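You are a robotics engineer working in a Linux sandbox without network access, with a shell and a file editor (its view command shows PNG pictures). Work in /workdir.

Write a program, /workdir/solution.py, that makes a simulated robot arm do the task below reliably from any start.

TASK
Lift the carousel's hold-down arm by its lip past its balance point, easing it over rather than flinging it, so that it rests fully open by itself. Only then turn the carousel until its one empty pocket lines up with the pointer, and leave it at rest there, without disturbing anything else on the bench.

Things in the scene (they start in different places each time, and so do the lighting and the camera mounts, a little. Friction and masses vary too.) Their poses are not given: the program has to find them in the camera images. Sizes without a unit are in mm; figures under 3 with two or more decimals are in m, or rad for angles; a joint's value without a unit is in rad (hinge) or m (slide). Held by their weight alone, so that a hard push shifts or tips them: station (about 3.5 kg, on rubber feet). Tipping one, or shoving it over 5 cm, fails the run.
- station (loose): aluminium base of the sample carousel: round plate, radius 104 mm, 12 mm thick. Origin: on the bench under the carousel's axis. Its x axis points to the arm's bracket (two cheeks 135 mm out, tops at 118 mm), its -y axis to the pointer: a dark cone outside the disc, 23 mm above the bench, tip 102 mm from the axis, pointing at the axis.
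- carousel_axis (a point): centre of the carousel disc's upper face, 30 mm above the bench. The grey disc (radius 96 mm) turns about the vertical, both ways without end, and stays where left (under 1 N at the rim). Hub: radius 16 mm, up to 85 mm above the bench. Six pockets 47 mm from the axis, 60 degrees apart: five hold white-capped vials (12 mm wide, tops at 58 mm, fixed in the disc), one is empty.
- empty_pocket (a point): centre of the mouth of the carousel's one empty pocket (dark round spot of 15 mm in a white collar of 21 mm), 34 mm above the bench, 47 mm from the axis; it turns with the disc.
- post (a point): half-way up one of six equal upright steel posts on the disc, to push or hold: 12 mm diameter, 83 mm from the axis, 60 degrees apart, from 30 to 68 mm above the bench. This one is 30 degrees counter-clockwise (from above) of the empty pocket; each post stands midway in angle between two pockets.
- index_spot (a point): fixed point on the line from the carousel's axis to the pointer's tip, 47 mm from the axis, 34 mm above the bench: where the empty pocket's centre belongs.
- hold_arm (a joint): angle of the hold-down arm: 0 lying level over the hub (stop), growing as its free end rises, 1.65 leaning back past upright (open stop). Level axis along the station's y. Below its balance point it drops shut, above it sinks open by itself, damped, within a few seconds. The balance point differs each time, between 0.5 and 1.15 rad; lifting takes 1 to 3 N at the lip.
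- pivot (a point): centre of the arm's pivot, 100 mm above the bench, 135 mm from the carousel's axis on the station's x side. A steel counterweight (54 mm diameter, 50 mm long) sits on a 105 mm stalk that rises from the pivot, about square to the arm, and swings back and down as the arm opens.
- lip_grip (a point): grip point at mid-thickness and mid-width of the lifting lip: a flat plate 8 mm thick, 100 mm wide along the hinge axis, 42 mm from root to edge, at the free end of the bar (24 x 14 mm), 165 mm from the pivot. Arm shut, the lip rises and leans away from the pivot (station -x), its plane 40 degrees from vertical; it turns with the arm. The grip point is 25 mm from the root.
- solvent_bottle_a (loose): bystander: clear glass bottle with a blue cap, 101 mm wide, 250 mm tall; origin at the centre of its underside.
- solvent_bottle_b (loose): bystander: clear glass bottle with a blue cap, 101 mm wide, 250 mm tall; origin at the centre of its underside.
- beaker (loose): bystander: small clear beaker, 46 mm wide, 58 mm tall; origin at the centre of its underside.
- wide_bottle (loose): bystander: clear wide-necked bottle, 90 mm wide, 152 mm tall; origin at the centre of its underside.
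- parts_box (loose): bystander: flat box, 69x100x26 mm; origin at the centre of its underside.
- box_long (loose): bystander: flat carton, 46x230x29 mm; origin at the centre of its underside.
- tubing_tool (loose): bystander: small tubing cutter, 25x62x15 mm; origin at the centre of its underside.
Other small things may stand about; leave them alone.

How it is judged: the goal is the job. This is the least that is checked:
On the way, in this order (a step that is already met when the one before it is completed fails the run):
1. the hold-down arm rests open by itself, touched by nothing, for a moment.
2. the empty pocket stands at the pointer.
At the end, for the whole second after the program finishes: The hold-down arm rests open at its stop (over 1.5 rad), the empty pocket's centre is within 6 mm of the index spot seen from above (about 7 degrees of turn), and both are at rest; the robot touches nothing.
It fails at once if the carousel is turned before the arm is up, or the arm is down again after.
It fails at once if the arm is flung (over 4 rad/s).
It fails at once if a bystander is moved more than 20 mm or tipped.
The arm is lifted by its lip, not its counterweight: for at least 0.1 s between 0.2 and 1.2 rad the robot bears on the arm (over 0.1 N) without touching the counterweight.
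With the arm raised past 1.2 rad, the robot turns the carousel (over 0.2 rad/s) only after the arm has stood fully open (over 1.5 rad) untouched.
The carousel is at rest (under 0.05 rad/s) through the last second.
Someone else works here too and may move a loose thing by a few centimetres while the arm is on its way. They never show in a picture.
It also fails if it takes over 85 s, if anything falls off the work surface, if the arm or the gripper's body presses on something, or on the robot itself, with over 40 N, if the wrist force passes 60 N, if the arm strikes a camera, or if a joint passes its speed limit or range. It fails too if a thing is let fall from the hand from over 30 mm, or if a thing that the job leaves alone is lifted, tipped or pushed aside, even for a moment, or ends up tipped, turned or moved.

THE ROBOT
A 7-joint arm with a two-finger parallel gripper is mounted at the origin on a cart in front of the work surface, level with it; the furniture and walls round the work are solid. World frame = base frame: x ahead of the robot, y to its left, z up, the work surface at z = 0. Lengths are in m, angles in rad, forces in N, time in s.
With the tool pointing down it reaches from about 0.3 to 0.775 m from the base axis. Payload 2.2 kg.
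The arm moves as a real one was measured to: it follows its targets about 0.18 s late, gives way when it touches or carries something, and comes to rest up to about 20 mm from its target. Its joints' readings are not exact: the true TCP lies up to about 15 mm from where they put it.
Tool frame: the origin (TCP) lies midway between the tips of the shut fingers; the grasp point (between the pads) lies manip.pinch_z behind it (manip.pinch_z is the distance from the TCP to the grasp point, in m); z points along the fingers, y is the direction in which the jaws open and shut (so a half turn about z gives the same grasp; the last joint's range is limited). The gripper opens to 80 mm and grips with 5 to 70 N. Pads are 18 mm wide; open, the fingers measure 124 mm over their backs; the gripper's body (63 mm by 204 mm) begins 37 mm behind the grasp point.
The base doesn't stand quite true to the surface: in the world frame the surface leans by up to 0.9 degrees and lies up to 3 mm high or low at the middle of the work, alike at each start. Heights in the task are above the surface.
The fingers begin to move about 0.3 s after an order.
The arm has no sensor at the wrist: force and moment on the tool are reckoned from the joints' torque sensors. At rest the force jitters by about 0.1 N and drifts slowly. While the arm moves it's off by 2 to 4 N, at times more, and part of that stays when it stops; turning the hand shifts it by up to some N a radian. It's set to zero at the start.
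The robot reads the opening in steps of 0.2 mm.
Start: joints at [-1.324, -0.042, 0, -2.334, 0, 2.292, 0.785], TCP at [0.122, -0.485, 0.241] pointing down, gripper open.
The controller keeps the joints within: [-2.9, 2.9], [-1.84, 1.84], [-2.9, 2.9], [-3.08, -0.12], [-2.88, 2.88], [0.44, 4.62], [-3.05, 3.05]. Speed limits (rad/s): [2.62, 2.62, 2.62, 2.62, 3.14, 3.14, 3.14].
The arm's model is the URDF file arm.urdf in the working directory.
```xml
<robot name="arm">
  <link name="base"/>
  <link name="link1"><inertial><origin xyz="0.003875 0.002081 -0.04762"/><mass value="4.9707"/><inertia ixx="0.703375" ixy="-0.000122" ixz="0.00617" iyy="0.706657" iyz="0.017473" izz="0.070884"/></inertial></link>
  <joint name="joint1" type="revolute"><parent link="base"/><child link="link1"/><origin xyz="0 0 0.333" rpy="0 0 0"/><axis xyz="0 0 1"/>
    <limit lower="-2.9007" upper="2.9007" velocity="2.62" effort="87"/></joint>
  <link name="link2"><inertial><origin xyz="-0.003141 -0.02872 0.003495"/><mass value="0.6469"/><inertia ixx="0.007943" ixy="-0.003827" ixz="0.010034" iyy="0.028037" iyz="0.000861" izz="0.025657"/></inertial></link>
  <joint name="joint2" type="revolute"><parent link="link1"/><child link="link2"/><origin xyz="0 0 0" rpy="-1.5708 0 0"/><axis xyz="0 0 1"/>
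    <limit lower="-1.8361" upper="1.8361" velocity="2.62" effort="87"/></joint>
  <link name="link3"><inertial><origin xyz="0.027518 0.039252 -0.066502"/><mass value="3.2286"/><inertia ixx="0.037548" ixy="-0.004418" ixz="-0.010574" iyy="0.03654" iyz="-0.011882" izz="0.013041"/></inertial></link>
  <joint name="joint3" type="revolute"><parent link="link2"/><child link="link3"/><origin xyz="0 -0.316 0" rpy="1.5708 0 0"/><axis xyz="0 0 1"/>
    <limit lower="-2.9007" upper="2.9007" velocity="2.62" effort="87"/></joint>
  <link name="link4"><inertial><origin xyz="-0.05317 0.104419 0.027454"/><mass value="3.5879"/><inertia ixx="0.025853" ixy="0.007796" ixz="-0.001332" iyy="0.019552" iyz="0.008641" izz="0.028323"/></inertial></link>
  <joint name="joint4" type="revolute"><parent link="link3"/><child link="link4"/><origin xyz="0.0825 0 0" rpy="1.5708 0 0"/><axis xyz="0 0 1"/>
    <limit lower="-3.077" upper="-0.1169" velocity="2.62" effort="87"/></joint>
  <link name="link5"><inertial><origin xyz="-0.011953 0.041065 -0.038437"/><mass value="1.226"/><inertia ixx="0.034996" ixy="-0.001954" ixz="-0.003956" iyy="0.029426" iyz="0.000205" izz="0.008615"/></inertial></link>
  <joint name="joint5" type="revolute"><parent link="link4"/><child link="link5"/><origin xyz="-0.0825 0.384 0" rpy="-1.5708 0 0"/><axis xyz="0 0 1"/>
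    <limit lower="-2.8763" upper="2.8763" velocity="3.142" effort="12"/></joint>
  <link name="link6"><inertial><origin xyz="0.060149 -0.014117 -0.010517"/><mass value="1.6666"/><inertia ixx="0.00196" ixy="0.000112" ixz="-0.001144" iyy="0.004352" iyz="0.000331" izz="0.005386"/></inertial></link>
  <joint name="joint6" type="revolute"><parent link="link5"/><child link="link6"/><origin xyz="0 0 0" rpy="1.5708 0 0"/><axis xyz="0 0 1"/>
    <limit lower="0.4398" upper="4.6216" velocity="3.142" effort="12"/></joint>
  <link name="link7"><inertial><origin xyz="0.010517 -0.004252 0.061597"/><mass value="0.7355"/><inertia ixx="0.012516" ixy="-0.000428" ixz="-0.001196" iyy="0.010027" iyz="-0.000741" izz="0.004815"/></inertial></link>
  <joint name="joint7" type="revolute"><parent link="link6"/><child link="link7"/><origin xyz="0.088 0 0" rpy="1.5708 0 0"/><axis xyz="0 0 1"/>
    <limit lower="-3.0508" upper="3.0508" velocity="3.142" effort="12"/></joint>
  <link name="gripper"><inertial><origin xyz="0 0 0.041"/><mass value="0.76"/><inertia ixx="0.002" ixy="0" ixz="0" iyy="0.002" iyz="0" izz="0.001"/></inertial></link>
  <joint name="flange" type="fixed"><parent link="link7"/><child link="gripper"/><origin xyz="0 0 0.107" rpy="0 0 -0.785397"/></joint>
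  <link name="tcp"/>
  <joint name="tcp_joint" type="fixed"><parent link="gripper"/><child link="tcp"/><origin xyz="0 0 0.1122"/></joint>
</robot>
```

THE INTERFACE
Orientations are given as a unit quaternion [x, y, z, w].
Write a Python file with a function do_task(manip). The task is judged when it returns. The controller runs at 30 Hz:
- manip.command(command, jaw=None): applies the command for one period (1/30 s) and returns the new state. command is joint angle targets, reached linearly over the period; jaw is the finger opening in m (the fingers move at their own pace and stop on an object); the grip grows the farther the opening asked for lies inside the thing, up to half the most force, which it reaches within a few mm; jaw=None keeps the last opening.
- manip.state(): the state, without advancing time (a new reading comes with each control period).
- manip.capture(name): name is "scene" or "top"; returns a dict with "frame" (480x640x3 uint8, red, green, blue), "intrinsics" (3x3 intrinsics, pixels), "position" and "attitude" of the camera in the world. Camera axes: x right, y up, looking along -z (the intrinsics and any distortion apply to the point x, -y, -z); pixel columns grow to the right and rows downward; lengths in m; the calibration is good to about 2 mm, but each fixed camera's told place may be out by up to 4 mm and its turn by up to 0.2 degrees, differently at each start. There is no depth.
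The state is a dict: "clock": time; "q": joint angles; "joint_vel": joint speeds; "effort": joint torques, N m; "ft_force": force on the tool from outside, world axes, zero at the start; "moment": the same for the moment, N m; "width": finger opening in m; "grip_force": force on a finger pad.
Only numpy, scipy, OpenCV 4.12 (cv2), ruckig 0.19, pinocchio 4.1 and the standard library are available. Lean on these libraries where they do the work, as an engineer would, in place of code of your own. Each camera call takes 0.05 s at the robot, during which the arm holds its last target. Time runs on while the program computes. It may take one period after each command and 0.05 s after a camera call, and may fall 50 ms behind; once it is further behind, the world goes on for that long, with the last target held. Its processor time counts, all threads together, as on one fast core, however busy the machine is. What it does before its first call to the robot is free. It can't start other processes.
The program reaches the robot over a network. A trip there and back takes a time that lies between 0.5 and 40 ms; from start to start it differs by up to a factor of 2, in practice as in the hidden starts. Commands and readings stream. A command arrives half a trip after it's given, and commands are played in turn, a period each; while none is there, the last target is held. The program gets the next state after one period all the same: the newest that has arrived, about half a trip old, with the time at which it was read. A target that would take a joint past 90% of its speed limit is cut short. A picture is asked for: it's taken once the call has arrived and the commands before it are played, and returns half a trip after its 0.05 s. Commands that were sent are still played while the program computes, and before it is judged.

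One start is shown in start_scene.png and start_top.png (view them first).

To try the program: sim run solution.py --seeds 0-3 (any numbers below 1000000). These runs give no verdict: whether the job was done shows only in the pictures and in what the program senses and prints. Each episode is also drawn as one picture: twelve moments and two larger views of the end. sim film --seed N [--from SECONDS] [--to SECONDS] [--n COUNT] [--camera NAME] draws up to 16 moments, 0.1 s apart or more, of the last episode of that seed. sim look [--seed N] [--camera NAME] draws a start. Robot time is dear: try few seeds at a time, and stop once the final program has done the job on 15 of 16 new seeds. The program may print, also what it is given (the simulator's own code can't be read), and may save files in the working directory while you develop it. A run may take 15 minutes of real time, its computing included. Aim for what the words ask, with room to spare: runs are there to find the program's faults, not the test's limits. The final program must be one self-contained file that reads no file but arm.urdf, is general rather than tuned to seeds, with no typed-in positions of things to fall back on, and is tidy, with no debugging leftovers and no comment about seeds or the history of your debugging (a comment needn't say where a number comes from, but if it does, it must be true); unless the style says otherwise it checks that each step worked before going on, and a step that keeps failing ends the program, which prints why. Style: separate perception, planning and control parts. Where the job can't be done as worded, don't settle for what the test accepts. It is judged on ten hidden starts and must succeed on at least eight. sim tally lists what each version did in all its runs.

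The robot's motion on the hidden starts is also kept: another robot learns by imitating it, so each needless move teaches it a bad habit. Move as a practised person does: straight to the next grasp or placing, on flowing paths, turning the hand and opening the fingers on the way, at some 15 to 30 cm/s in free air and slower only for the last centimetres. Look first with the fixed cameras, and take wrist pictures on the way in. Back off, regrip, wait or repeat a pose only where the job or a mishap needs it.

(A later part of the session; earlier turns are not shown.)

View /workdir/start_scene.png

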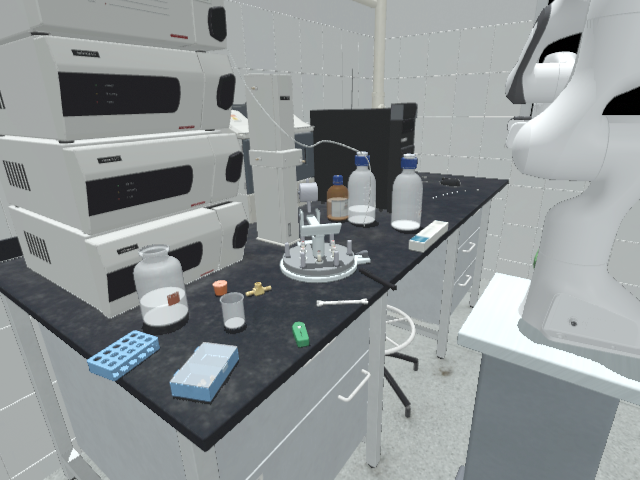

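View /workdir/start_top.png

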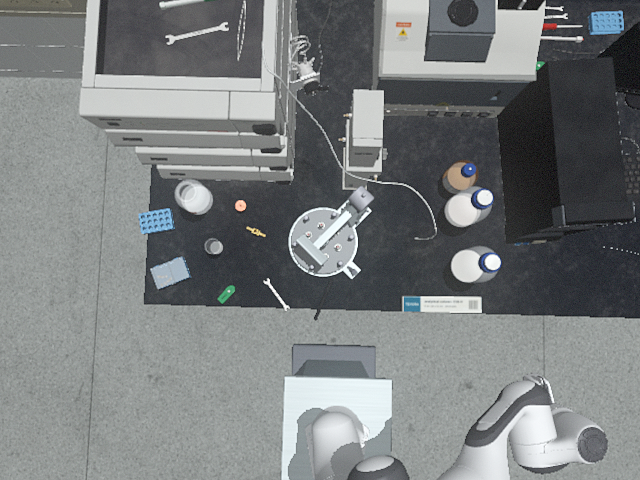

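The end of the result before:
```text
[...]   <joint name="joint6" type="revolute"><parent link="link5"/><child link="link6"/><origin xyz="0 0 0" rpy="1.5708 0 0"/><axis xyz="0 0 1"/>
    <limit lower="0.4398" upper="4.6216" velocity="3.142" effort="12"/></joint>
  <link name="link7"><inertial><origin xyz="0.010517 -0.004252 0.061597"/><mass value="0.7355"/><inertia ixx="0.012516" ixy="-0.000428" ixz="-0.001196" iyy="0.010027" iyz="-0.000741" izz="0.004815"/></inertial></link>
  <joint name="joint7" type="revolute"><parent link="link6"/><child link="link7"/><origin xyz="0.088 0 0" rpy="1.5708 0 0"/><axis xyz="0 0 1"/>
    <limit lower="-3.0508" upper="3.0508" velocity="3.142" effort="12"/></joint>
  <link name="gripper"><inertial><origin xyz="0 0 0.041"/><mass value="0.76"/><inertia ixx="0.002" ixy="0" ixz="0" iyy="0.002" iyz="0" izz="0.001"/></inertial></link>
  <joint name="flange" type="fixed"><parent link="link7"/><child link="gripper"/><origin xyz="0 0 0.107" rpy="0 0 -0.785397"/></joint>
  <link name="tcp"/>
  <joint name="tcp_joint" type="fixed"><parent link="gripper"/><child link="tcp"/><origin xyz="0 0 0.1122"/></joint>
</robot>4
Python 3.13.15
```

```bash
cd /workdir; for c in run look film tally; do sim $c --help; done; ls pics; python -c "
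import cv2
for n,(x,y) in dict(scene=(322,235),top=(328,235)).items():
    im=cv2.imread(f'start_{n}.png'); c=im[y-65:y+65,x-65:x+65]; cv2.imwrite(f'/tmp/z_{n}.png',cv2.resize(c,None,fx=7,fy=7,interpolation=cv2.INTER_CUBIC))
"; pip list 2>/dev/null
```

View /tmp/z_scene.png

View /tmp/z_top.png

```text
usage: sim run [-h] [--seeds SEEDS] [--film] program

positional arguments:
  program

options:
  -h, --help     show this help message and exit
  --seeds SEEDS
  --film
usage: sim look [-h] [--seed SEED] [--camera CAMERA]

options:
  -h, --help       show this help message and exit
  --seed SEED
  --camera CAMERA
usage: sim film [-h] [--seed SEED] [--from START] [--to STOP] [--n N]
                [--camera CAMERA]

options:
  -h, --help       show this help message and exit
  --seed SEED
  --from START
  --to STOP
  --n N
  --camera CAMERA
usage: sim tally [-h] [program]

positional arguments:
  program

options:
  -h, --help  show this help message and exit
```

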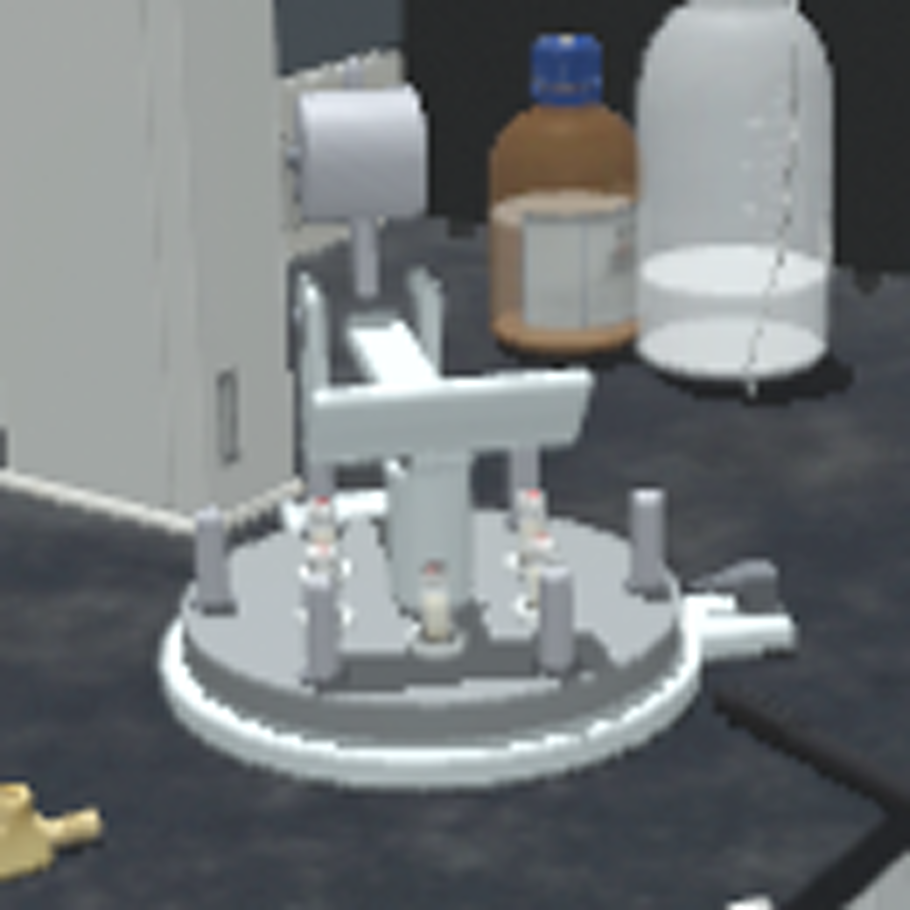

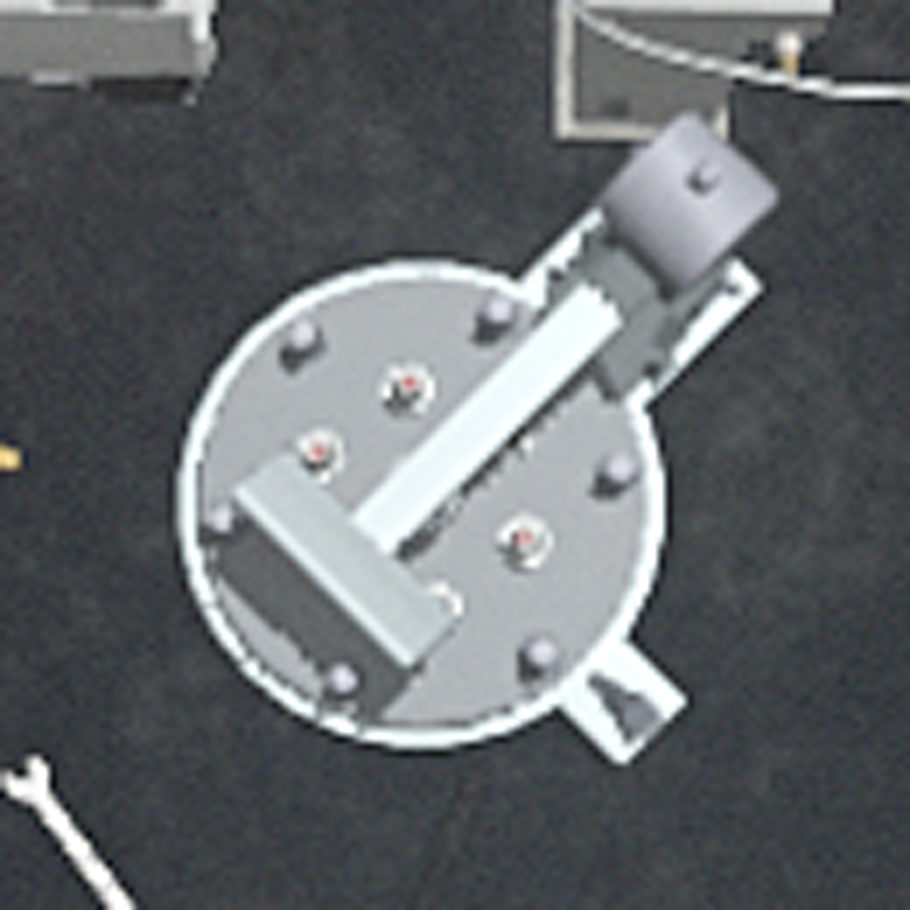

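```bash
cd /workdir; for s in 0 1 2 3 4 5 6 7 8 9 10 11; do sim look --seed $s --camera top; sim look --seed $s --camera scene; done; ls pics
```

```text
picture: /workdir/pics/look_1.png
picture: /workdir/pics/look_2.png
picture: /workdir/pics/look_3.png
picture: /workdir/pics/look_4.png
picture: /workdir/pics/look_5.png
picture: /workdir/pics/look_6.png
picture: /workdir/pics/look_7.png
picture: /workdir/pics/look_8.png
picture: /workdir/pics/look_9.png
picture: /workdir/pics/look_10.png
picture: /workdir/pics/look_11.png
picture: /workdir/pics/look_12.png
picture: /workdir/pics/look_13.png
picture: /workdir/pics/look_14.png
picture: /workdir/pics/look_15.png
picture: /workdir/pics/look_16.png
picture: /workdir/pics/look_17.png
picture: /workdir/pics/look_18.png
picture: /workdir/pics/look_19.png
picture: /workdir/pics/look_20.png
picture: /workdir/pics/look_21.png
picture: /workdir/pics/look_22.png
picture: /workdir/pics/look_23.png
picture: /workdir/pics/look_24.png
look_1.png
look_10.png
look_11.png
look_12.png
look_13.png
look_14.png
look_15.png
look_16.png
look_17.png
look_18.png
look_19.png
look_2.png
look_20.png
look_21.png
look_22.png
look_23.png
look_24.png
look_3.png
look_4.png
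look_5.png
look_6.png
look_7.png
look_8.png
look_9.png
```

```bash
cd /workdir; python -c "
import cv2,numpy as np
T=[cv2.imread(f'pics/look_{2*i+1}.png') for i in range(12)];S=[cv2.imread(f'pics/look_{2*i+2}.png') for i in range(12)]
print(T[0].shape)
def g(L,f): 
    L=[f(i) for i in L]; return np.vstack([np.hstack(L[r*4:r*4+4]) for r in range(3)])
cv2.imwrite('/tmp/T.png',g(T,lambda i:cv2.resize(i[110:340,210:450],None,fx=2,fy=2,interpolation=cv2.INTER_CUBIC)))
cv2.imwrite('/tmp/S.png',g(S,lambda i:cv2.resize(i[110:340,210:450],None,fx=2,fy=2,interpolation=cv2.INTER_CUBIC)))
"
```

View /tmp/T.png

View /tmp/S.png

```text
(480, 640, 3)
```

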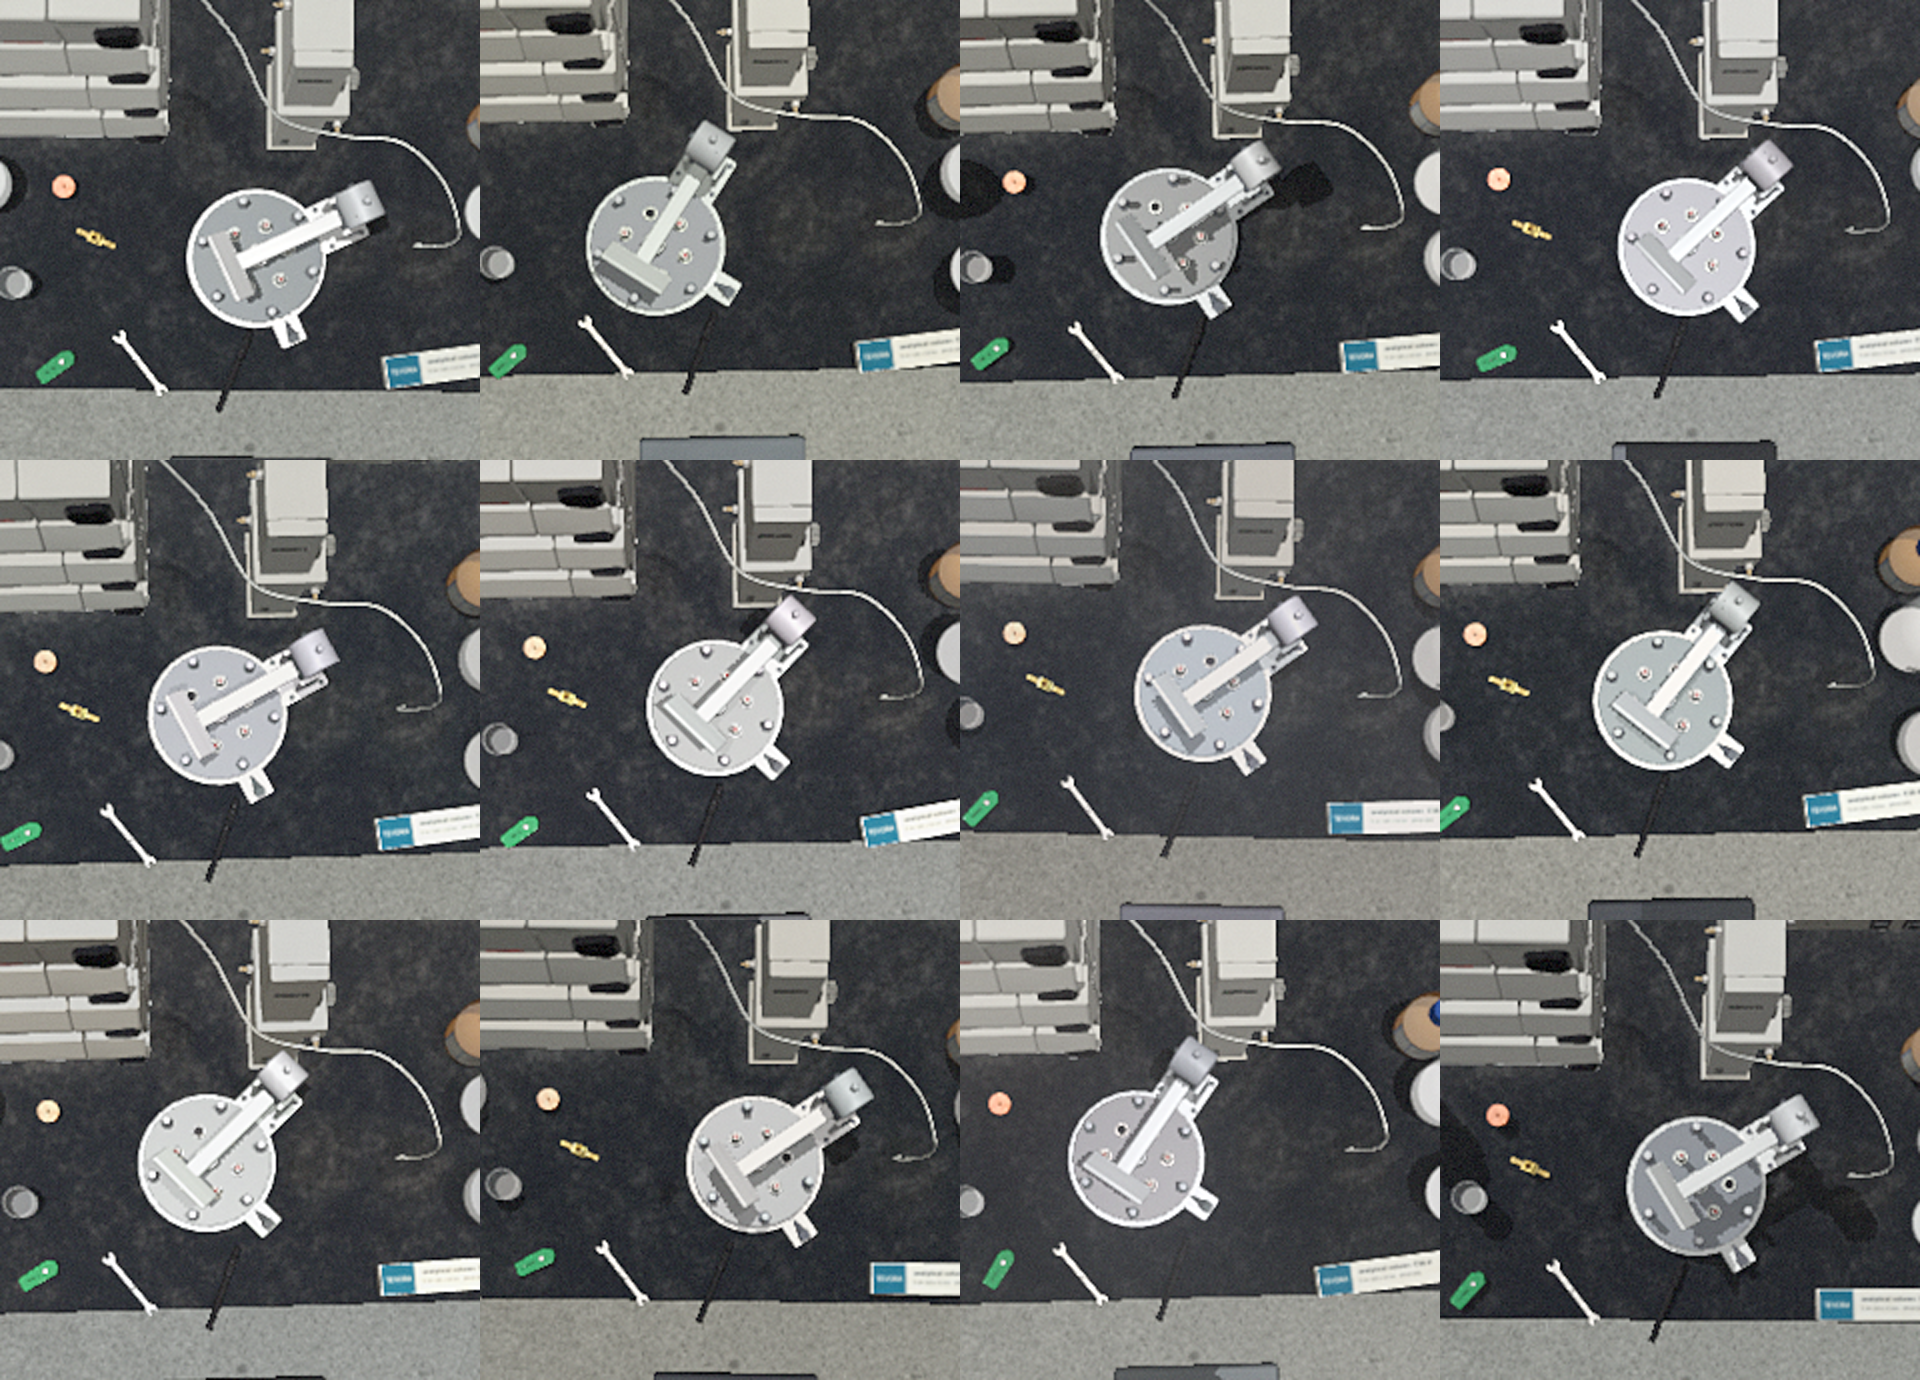

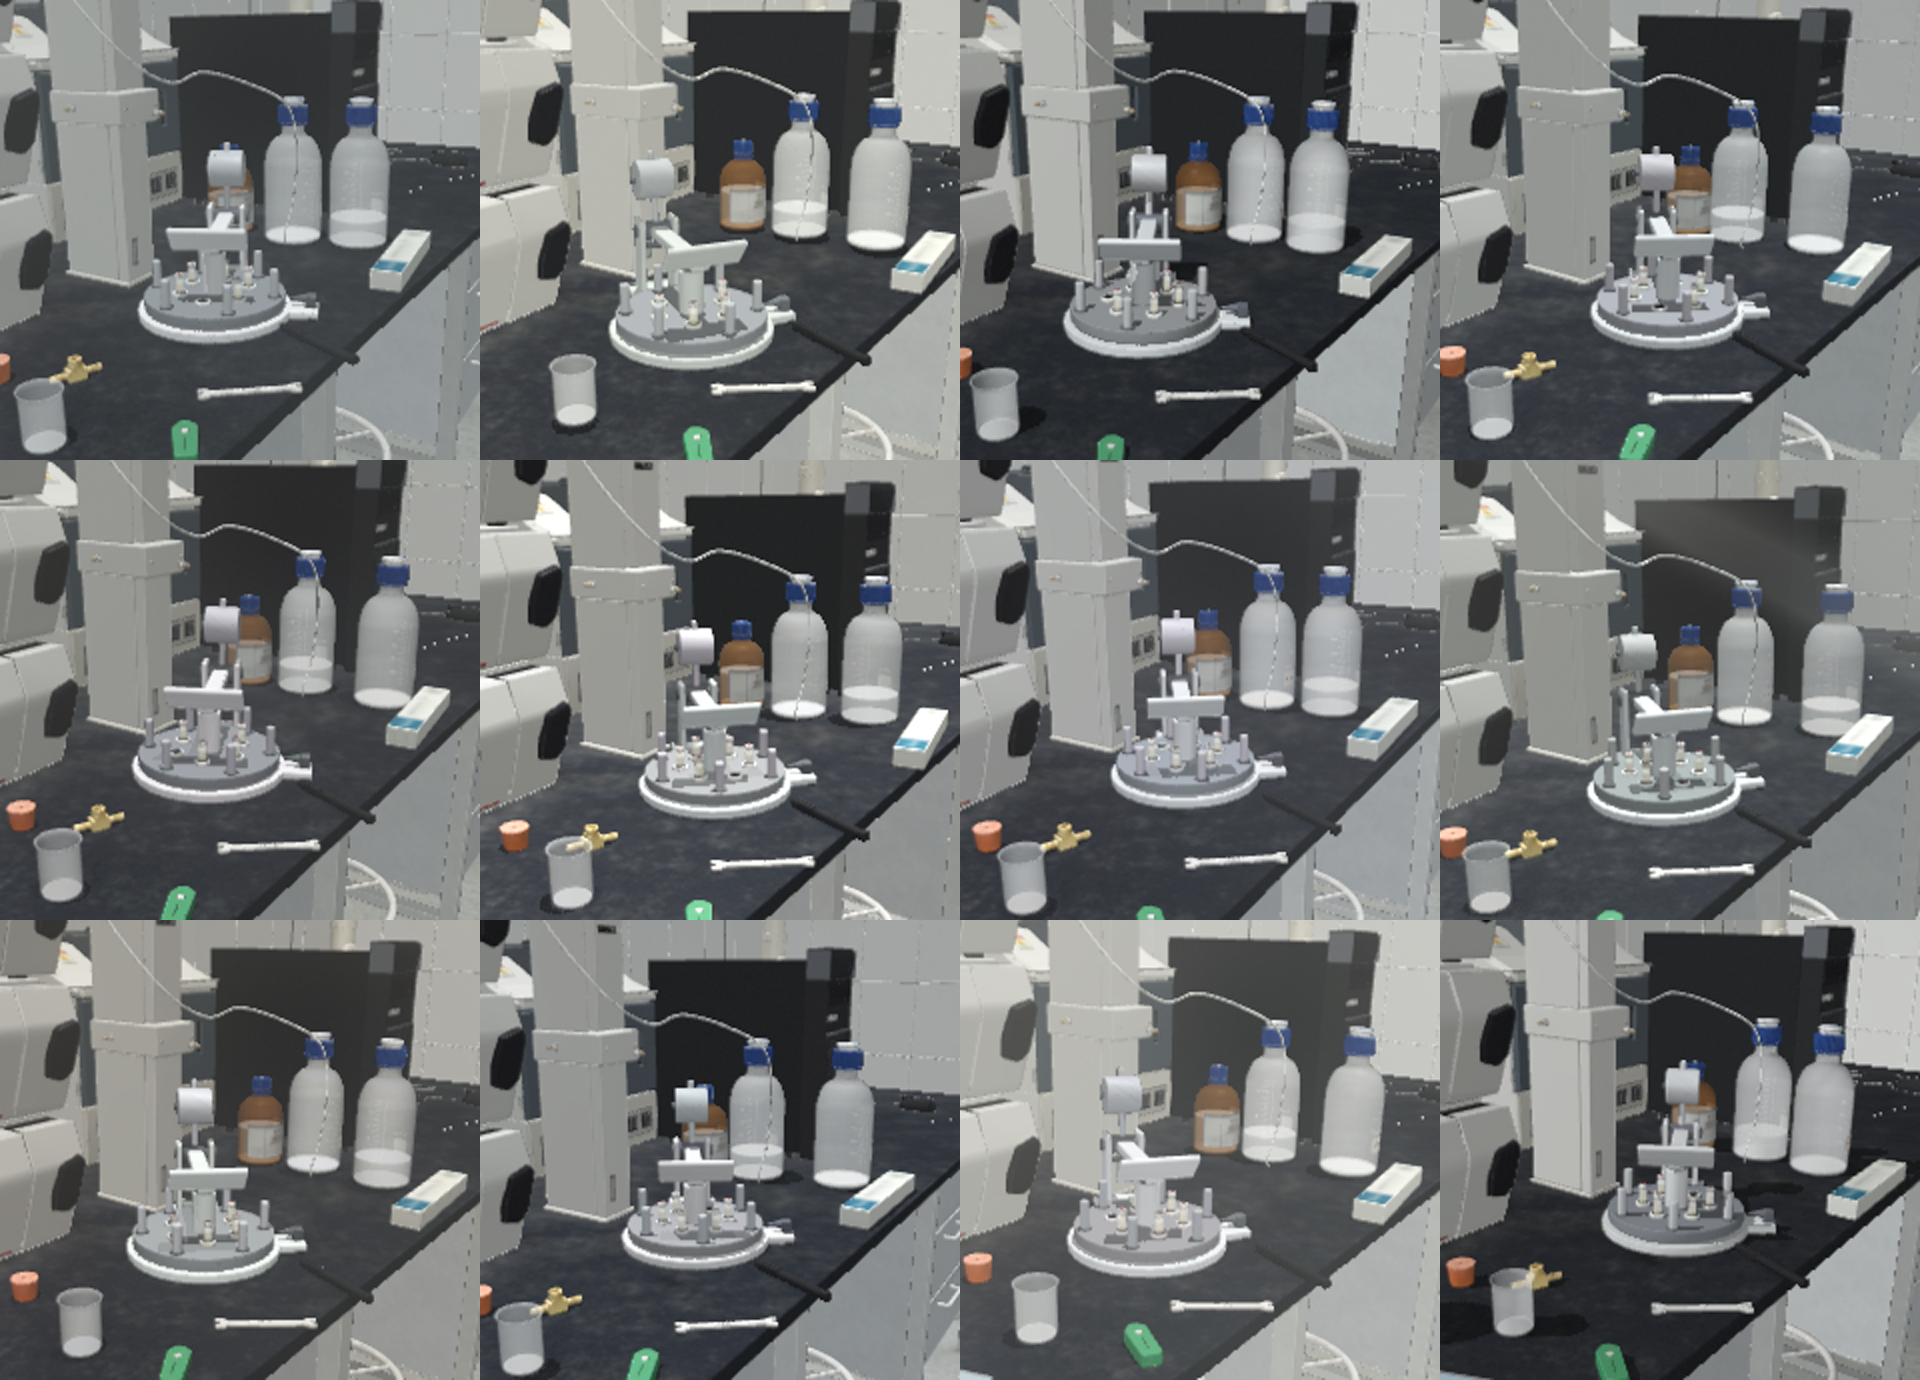

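```bash
cd /workdir; mkdir -p dev data; cat > dev/grab.py <<'E'
import pickle,time,numpy as np
def do_task(m):
    c={n:m.capture(n) for n in('top','scene')}
    s=m.state()
    name=f'data/still_{int(time.time()*1000)}.pkl'
    pickle.dump(c,open(name,'wb'))
    print(name,m.pinch_z,[a for a in dir(m) if a[0]!='_'])
    for n in c: print(n,{k:(np.round(v,4).tolist() if k!='frame' else v.shape) for k,v in c[n].items()})
    print(s)
E
time sim run dev/grab.py --seeds 0-1; ls data
```

```text
seed 0: ran (1.41 s)
  peaks (forces smoothed over 0.04 s; joint_speed as a share of its limit): {'wrist_N': 0.07, 'joint_speed': 0.0}
  printed:
    data/still_1799222387265.pkl 0.0088 ['Unreachable', 'capture', 'command', 'pinch_z', 'state']
    top {'frame': (480, 640, 3), 'intrinsics': [[532.9262, 0.0, 319.1739], [0.0, 532.9262, 241.1131], [0.0, 0.0, 1.0]], 'position': [0.4392, 0.0979, 1.6023], 'attitude': [0.0177, -0.0285, -0.7051, 0.7083]}
    scene {'frame': (480, 640, 3), 'intrinsics': [[371.5391, 0.0, 322.3835], [0.0, 371.5391, 237.7488], [0.0, 0.0, 1.0]], 'position': [0.0192, 0.8014, 0.3754], 'attitude': [-0.1715, 0.566, 0.7754, -0.2213]}
    {'clock': 0.1083, 'q': array([-1.32410450e+00, -4.25791322e-02,  1.05018051e-04, -2.33906651e+00,
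           -1.39269418e-06,  2.29248558e+00,  7.85401817e-01]), 'joint_vel': array([-0.00033759, -0.00091791, -0.00172265,  0.00042205,  0.00059752,
            0.00105509,  0.00043196]), 'effort': array([  0.14262619, -27.21629127,   0.10239143,  21.07568677,
             0.44535498,   2.37568393,  -0.05007132]), 'ft_force': array([ 0.07082263, -0.06332568, -0.01770241]), 'moment': array([-0.01764956, -0.01309992, -0.00739913]), 'grip_force': 0.0, 'width': 0.0804}
seed 1: ran (1.42 s)
  peaks (forces smoothed over 0.04 s; joint_speed as a share of its limit): {'wrist_N': 0.07, 'joint_speed': 0.0}
  printed:
    data/still_1799222387061.pkl 0.0088 ['Unreachable', 'capture', 'command', 'pinch_z', 'state']
    top {'frame': (480, 640, 3), 'intrinsics': [[532.9262, 0.0, 319.1739], [0.0, 532.9262, 241.1131], [0.0, 0.0, 1.0]], 'position': [0.4415, 0.0864, 1.5996], 'attitude': [-0.0084, 0.0226, 0.7136, -0.7002]}
    scene {'frame': (480, 640, 3), 'intrinsics': [[371.5391, 0.0, 322.3835], [0.0, 371.5391, 237.7488], [0.0, 0.0, 1.0]], 'position': [0.0345, 0.8192, 0.3797], 'attitude': [-0.1732, 0.5617, 0.7716, -0.243]}
    {'clock': 0.1167, 'q': array([-1.32409633e+00, -4.25774373e-02,  1.04742117e-04, -2.33907343e+00,
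           -1.99908205e-06,  2.29248201e+00,  7.85398216e-01]), 'joint_vel': array([-0.00178183,  0.00369128, -0.00050307, -0.00050815,  0.00078943,
            0.00136179, -0.00099431]), 'effort': array([  0.17871423, -27.23873504,   0.12541077,  21.10028754,
             0.45890859,   2.39570593,  -0.05076424]), 'ft_force': array([ 0.1051346 , -0.12355245, -0.07097081]), 'moment': array([-0.00860428,  0.00081287, -0.00815909]), 'grip_force': 0.0, 'width': 0.0804}
2 run
still_1799222387061.pkl
still_1799222387265.pkl

real	0m7.724s
user	0m0.074s
sys	0m0.016s
```

```bash
cd /workdir; mv data/still_1799222387265.pkl data/s0.pkl; mv data/still_1799222387061.pkl data/s1.pkl; cat > dev/grab.py <<'E'
import pickle,time,numpy as np
def do_task(m):
    c={n:m.capture(n) for n in('top','scene')}
    name=f'data/still_{int(c["top"]["frame"].sum())}.pkl'
    pickle.dump(c,open(name,'wb'))
    print(name)
E
sim run dev/grab.py --seeds 2-11 > /tmp/o; python - <<'E'
import re,os
t=open('/tmp/o').read()
for s,f in re.findall(r'seed (\d+):.*?(data/still_\d+.pkl)',t,re.S): os.rename(f,f'data/s{s}.pkl')
E
ls data
cat > dev/util.py <<'E'
import numpy as np,cv2,pickle
from scipy.spatial.transform import Rotation as Rot
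class Cam:
    def __init__(s,c):
        s.im=c['frame'];s.K=np.array(c['intrinsics']);s.p=np.array(c['position']);s.R=Rot.from_quat(c['attitude']).as_matrix()@np.diag([1,-1,-1])
    def proj(s,P):
        c=(np.asarray(P)-s.p)@s.R; u=c@s.K.T; return u[...,:2]/u[...,2:]
    def ray(s,uv): return s.R@np.linalg.solve(s.K,[uv[0],uv[1],1])
    def at(s,uv,z):
        d=s.ray(uv); return s.p+d*(z-s.p[2])/d[2]
def tri(cs,uvs):
    A=np.zeros((3,3));b=np.zeros(3)
    for c,uv in zip(cs,uvs):
        d=c.ray(uv);d/=np.linalg.norm(d);M=np.eye(3)-np.outer(d,d);A+=M;b+=M@c.p
    return np.linalg.solve(A,b)
E
python - <<'E'
import sys;sys.path.insert(0,'dev')
from util import *
for s in range(12):
    d=pickle.load(open(f'data/s{s}.pkl','rb'));print(s,d['top']['position'],d['scene']['position'])
d=pickle.load(open('data/s0.pkl','rb'))
for n in d:
    im=cv2.resize(d[n]['frame'][...,::-1],None,fx=2.5,fy=2.5,interpolation=cv2.INTER_CUBIC);c=Cam(d[n])
    for x in np.arange(.3,1.0,.1):
        for y in np.arange(-.6,.61,.1):
            u=(c.proj([x,y,0])+.5)*2.5
            if abs(u).max()<3000: cv2.circle(im,tuple(u.astype(int)),3,(0,0,255),-1);cv2.putText(im,f'{x*10:.0f},{y*10:.0f}',tuple(u.astype(int)),0,.4,(0,255,255))
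    cv2.imwrite(f'/tmp/g_{n}.png',im)
E
```

View /tmp/g_top.png

View /tmp/g_scene.png

```text
s0.pkl
s1.pkl
s10.pkl
s11.pkl
s2.pkl
s3.pkl
s4.pkl
s5.pkl
s6.pkl
s7.pkl
s8.pkl
s9.pkl
0 [0.43923285 0.09792353 1.60231285] [0.01916733 0.80137955 0.37538377]
1 [0.44147622 0.08643876 1.59957147] [0.03448331 0.819242   0.37968548]
2 [0.42605556 0.08024202 1.62632985] [0.01516735 0.79961547 0.38599356]
3 [0.44152796 0.07962636 1.6216416 ] [0.02407873 0.81089599 0.389936  ]
4 [0.44325043 0.08490081 1.59706045] [0.03080258 0.82244633 0.39951671]
5 [0.41710817 0.08585731 1.62653008] [0.02512003 0.82780162 0.37710194]
6 [0.42577167 0.06662872 1.62624533] [0.03648068 0.82792162 0.40061123]
7 [0.44329021 0.09636756 1.59563219] [0.00576804 0.80637152 0.37355642]
8 [0.41600094 0.09312355 1.61632346] [0.00319342 0.81994203 0.39665712]
9 [0.41343431 0.07989573 1.6225947 ] [0.01693136 0.83248772 0.37647824]
10 [0.42957532 0.08336973 1.6296019 ] [0.00602802 0.8207112  0.37455766]
11 [0.41904915 0.08400584 1.59676803] [0.00688593 0.82489261 0.39752987]
```

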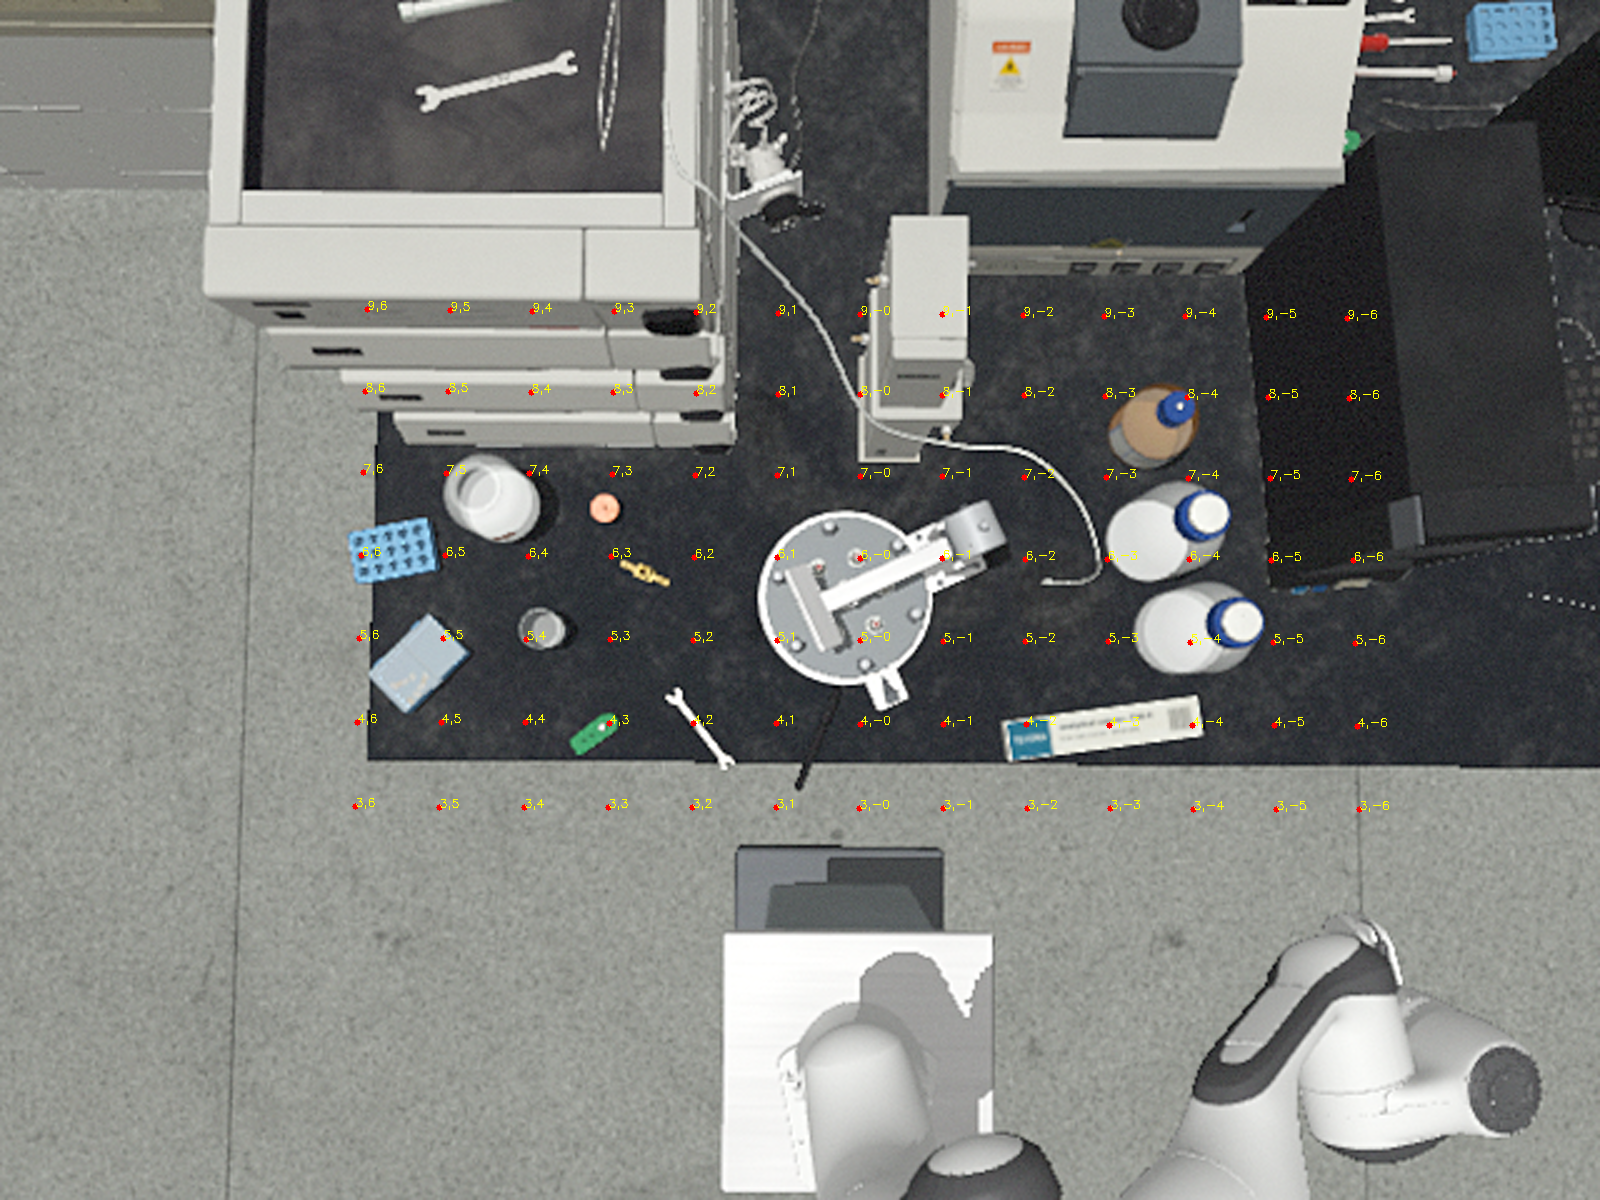

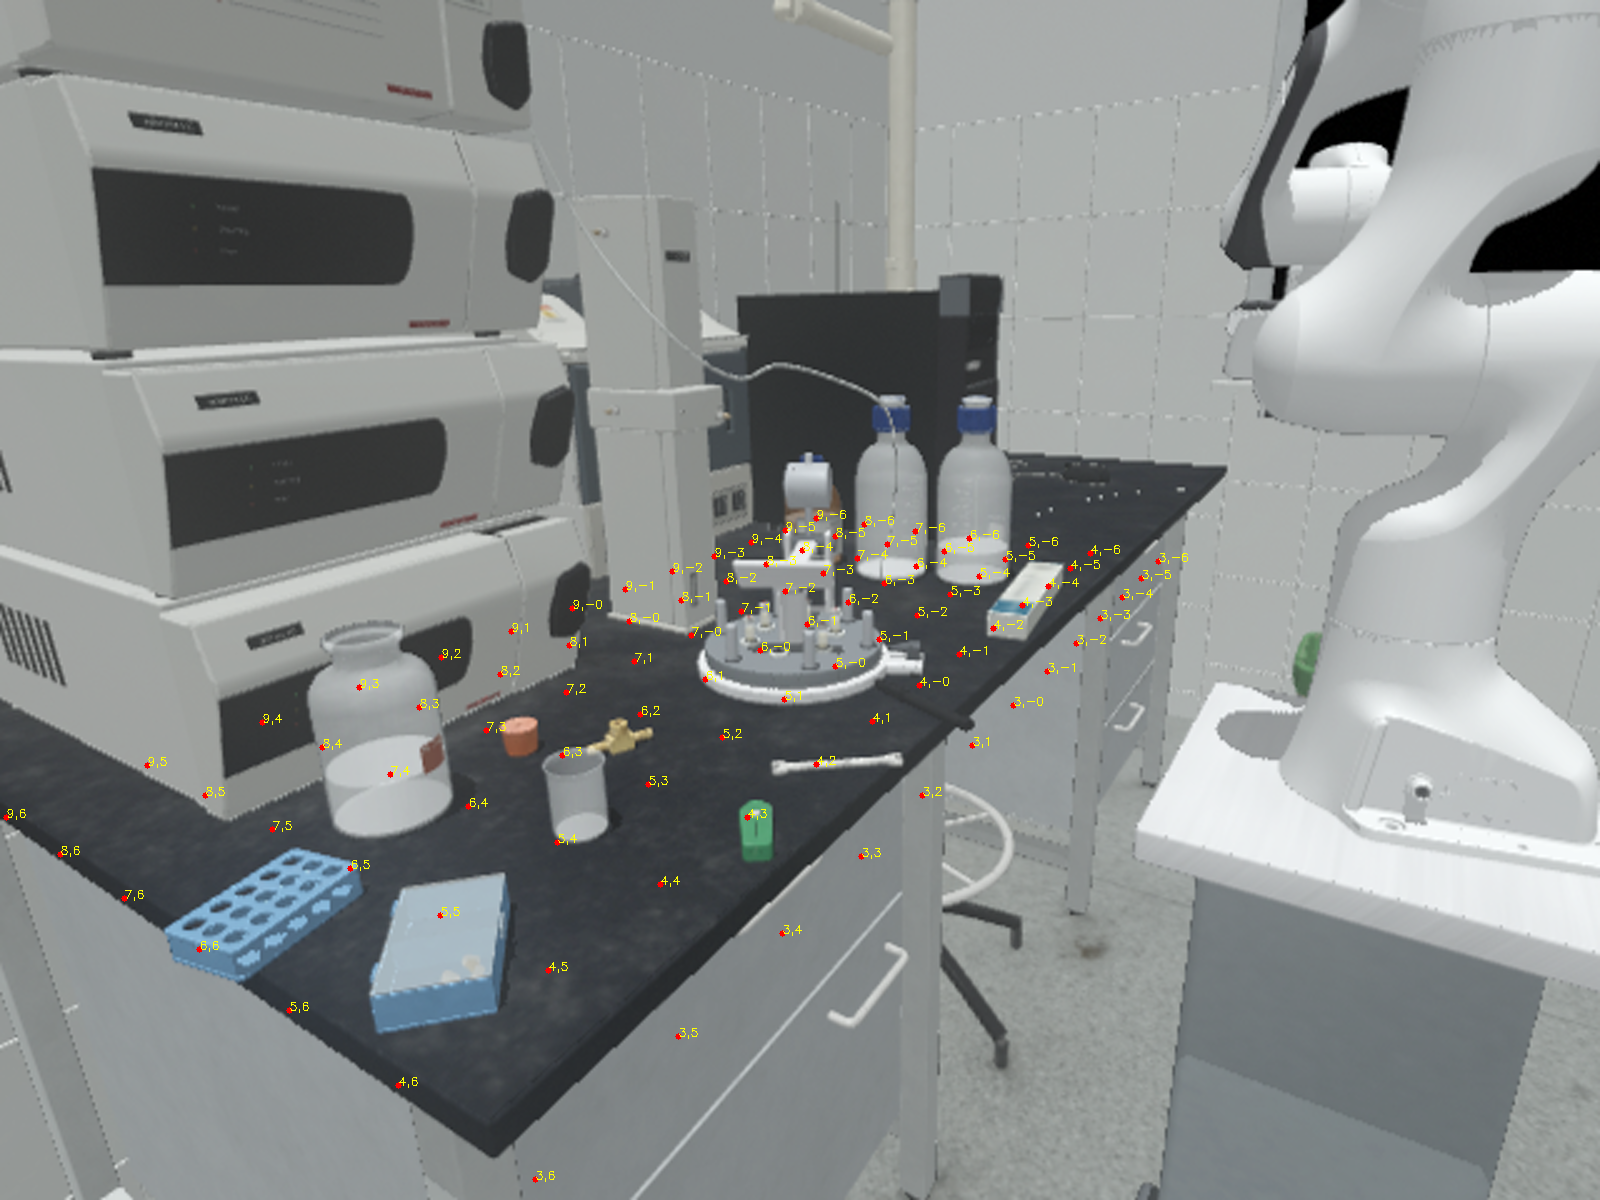

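```bash
cd /workdir; cat > dev/rect.py <<'E'
import sys;sys.path.insert(0,'dev')
from util import *
from scipy.optimize import minimize
def samp(im,uv): return cv2.remap(im,uv[...,0].astype('f4'),uv[...,1].astype('f4'),cv2.INTER_CUBIC)
def Rz(a): return Rot.from_euler('z',a).as_matrix()
def rough(c):
    g=c.im.mean(2).astype('f4');a=np.linspace(0,2*np.pi,120,endpoint=False);u=np.c_[np.cos(a),np.sin(a),0*a]
    def sc(p):
        P=np.r_[p,.012];return -np.clip(samp(g,c.proj(P+u*.101)[None])-samp(g,c.proj(P+u*.107)[None]),0,150).mean()
    best=min(((sc([x,y]),x,y) for x in np.arange(.48,.64,.003) for y in np.arange(-.05,.14,.003)))
    p=minimize(sc,best[1:],method='Nelder-Mead',options=dict(xatol=1e-5,initial_simplex=np.array(best[1:])+[[0,0],[.002,0],[0,.002]])).x
    xs=np.linspace(0,.09,30)
    def sy(y):
        t=0
        for s in(1,-1):
            f=lambda w:samp(g,c.proj(np.r_[p,0]+np.c_[xs,xs*0+s*w,xs*0+.107]@Rz(y).T)[None])
            t+=(f(.009)-f(.015)).mean()
        f=lambda w:samp(g,c.proj(np.r_[p,0]+np.c_[xs*0+w,-.11-xs/5,xs*0+.012]@Rz(y).T)[None])
        return t+(f(.012)+f(-.012)-f(.018)-f(-.018)).mean()
    ys=np.radians(np.arange(-90,0,.25));return p,ys[np.argmax([sy(y) for y in ys])]
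if __name__=='__main__':
  acc={.012:0,.107:0,.125:0}
  for s in range(12):
    c=Cam(pickle.load(open(f'data/s{s}.pkl','rb'))['top']);p,y=rough(c);print(s,p,np.degrees(y))
    X,Y=np.meshgrid(np.arange(-.12,.2,.0004),np.arange(.12,-.16,-.0004))
    for z in acc: acc[z]=acc[z]+samp(c.im,c.proj(np.r_[p,0]+np.stack([X,Y,X*0+z],-1)@Rz(y).T))/12
  out=[]
  for z,im in list(acc.items())[:2]:
    im=im.astype('u1')[...,::-1].copy()
    for v in range(-120,200,20):
        cv2.putText(im,str(v),(int((v+120)*2.5)-8,12),0,.35,(0,255,255))
        for w in range(-140,130,20): cv2.circle(im,(int((v+120)*2.5),int((120-w)*2.5)),1,(0,0,255),-1);cv2.putText(im,str(w),(0,int((120-w)*2.5)+4),0,.35,(0,255,255))
    out.append(im)
  cv2.imwrite('/tmp/r.png',np.hstack(out))
E
python dev/rect.py
```

View /tmp/r.png

```text
0 [0.55201343 0.01732458] -64.0
1 [0.5375573  0.11914814] -35.0
2 [0.56783992 0.07537157] -55.0
3 [0.54855176 0.02024414] -45.75
4 [0.56043749 0.05283768] -60.75
5 [0.55643838 0.03384831] -42.75
6 [0.57051758 0.0167666 ] -51.5
7 [0.55316689 0.03018352] -37.25
8 [0.5695335  0.06853854] -45.25
9 [ 0.56305092 -0.00836449] -53.25
10 [0.56534375 0.10410938] -34.25
11 [0.54501839 0.0072838 ] -56.5
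```

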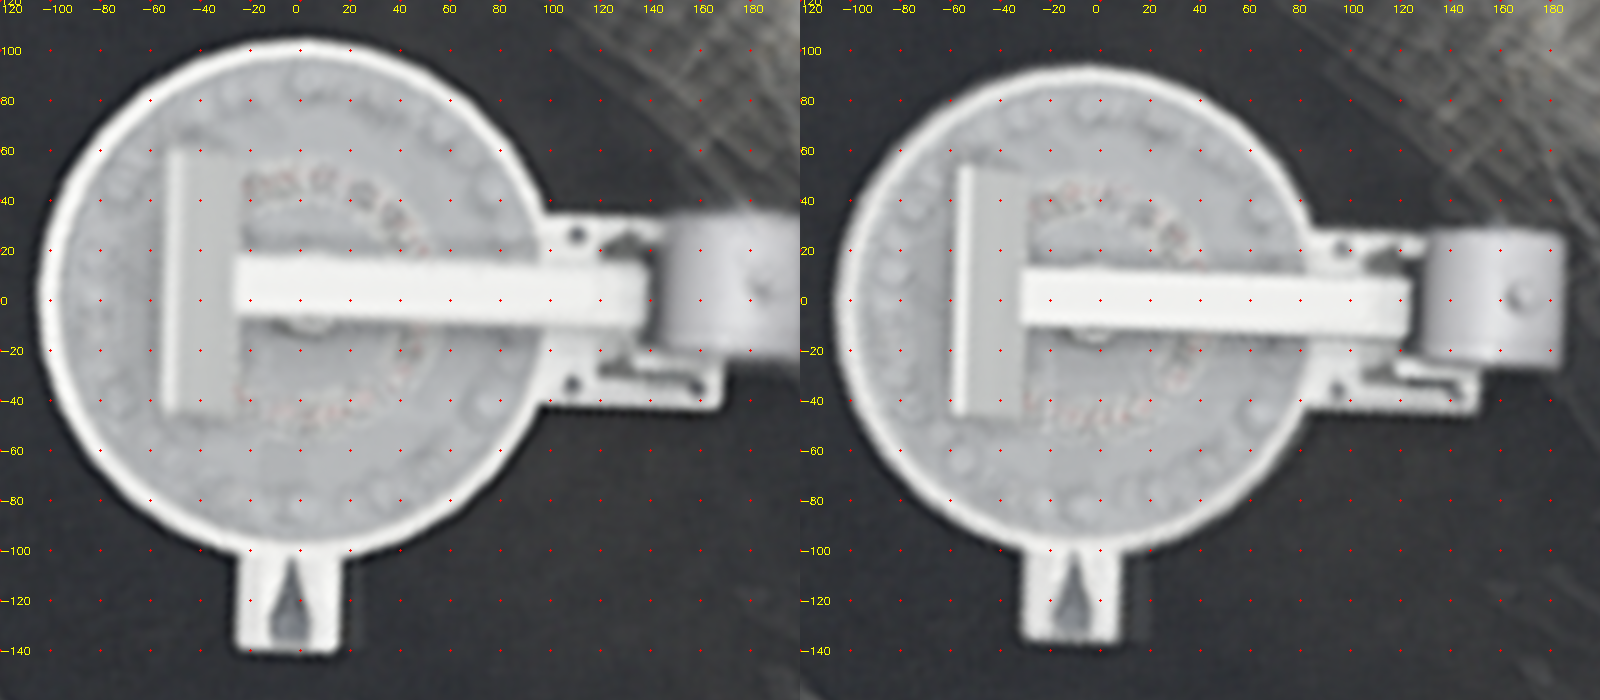

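```bash
cd /workdir; cat > dev/kin.py <<'E'
import numpy as np,pinocchio as pin
from scipy.spatial.transform import Rotation as Rot, Slerp
M=pin.buildModelFromUrdf('arm.urdf');D=M.createData();F=M.getFrameId('tcp')
def fk(q):
    pin.framesForwardKinematics(M,D,np.asarray(q,float));T=D.oMf[F];return T.translation.copy(),T.rotation.copy()
def ik(p,R,q,n=10):
    q=np.array(q,float)
    for _ in range(n):
        pp,RR=fk(q);e=np.r_[p-pp,pin.log3(R@RR.T)]
        J=pin.computeFrameJacobian(M,D,q,F,pin.LOCAL_WORLD_ALIGNED)
        Ji=J.T@np.linalg.inv(J@J.T+1e-5*np.eye(6));z=np.zeros(7);z[2]=-.02*q[2]
        q+=Ji@e+z-Ji@(J@z)
    return q
def tool(yaw,tilt,spin=0):
    return (Rot.from_euler('z',yaw)*Rot.from_euler('y',-tilt)*Rot.from_euler('x',np.pi)*Rot.from_euler('z',spin)).as_matrix()
E
python - <<'E'
import sys;sys.path.insert(0,'dev')
from kin import *
np.set_printoptions(precision=2,suppress=True)
q0=np.array([-1.324, -0.042, 0, -2.334, 0, 2.292, 0.785]);print(fk(q0))
for yaw in(-25,-45,-70):
  y=np.radians(yaw);Z=Rot.from_euler('z',y).as_matrix();o=np.array([.555,.04,0])
  for p,t in(([-.09,0,.13],50),([-.04,0,.11],50),([.1,0,.27],30),([0,0,.07],0)):
    q=ik(o+Z@p,tool(y,np.radians(t)),[0,0,0,-2.3,0,2.3,1.5],200);fk(q);print(yaw,t,q,D.oMi[5].translation,D.oMi[4].translation)
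E
```

```text
(array([ 0.12, -0.48,  0.24]), array([[ 0.24, -0.97,  0.  ],
       [-0.97, -0.24,  0.  ],
       [ 0.  , -0.  , -1.  ]]))
-25 50 [ 19.47  57.51   9.42  39.18 105.42 -27.54 -50.44] [0.32 0.23 0.23] [0.17 0.12 0.58]
-25 50 [-1.77 -0.74  2.   -2.26 -2.6   3.08  4.37] [0.43 0.14 0.31] [0.12 0.22 0.54]
-25 30 [ 0.01  0.17 -0.   -2.14 -0.56  2.73  1.7 ] [0.47 0.   0.43] [0.14 0.   0.63]
-25 0 [ 0.06  0.44  0.01 -2.19 -0.01  2.63  1.3 ] [0.47 0.03 0.29] [0.21 0.01 0.58]
-45 50 [-1.26 -1.18  1.94 -2.52  0.91  2.9   1.63] [0.3  0.2  0.23] [-0.02  0.31  0.42]
-45 50 [ 0.77  0.71 -0.22 -2.1   1.75  3.87  0.3 ] [0.4  0.25 0.19] [0.2  0.17 0.52]
-45 30 [ 0.    0.15 -0.   -2.13 -0.68  2.55  2.1 ] [0.47 0.   0.45] [0.13 0.   0.63]
-45 0 [ 0.06  0.44  0.01 -2.19 -0.01  2.63  1.65] [0.47 0.03 0.29] [0.21 0.01 0.58]
-70 50 [ 0.49  0.4  -0.01 -2.15 -1.04  2.07  3.23] [0.43 0.22 0.32] [0.18 0.09 0.59]
-70 50 [ -6.05   0.44   0.15 -14.71   5.1    2.09   9.55] [0.45 0.17 0.3 ] [0.2  0.06 0.58]
-70 30 [ 0.02  0.12  0.   -2.12 -0.68  2.29  2.48] [0.47 0.01 0.47] [0.12 0.   0.64]
-70 0 [ 0.06  0.44  0.01 -2.19 -0.01  2.63  2.08] [0.47 0.03 0.29] [0.21 0.01 0.58]
```

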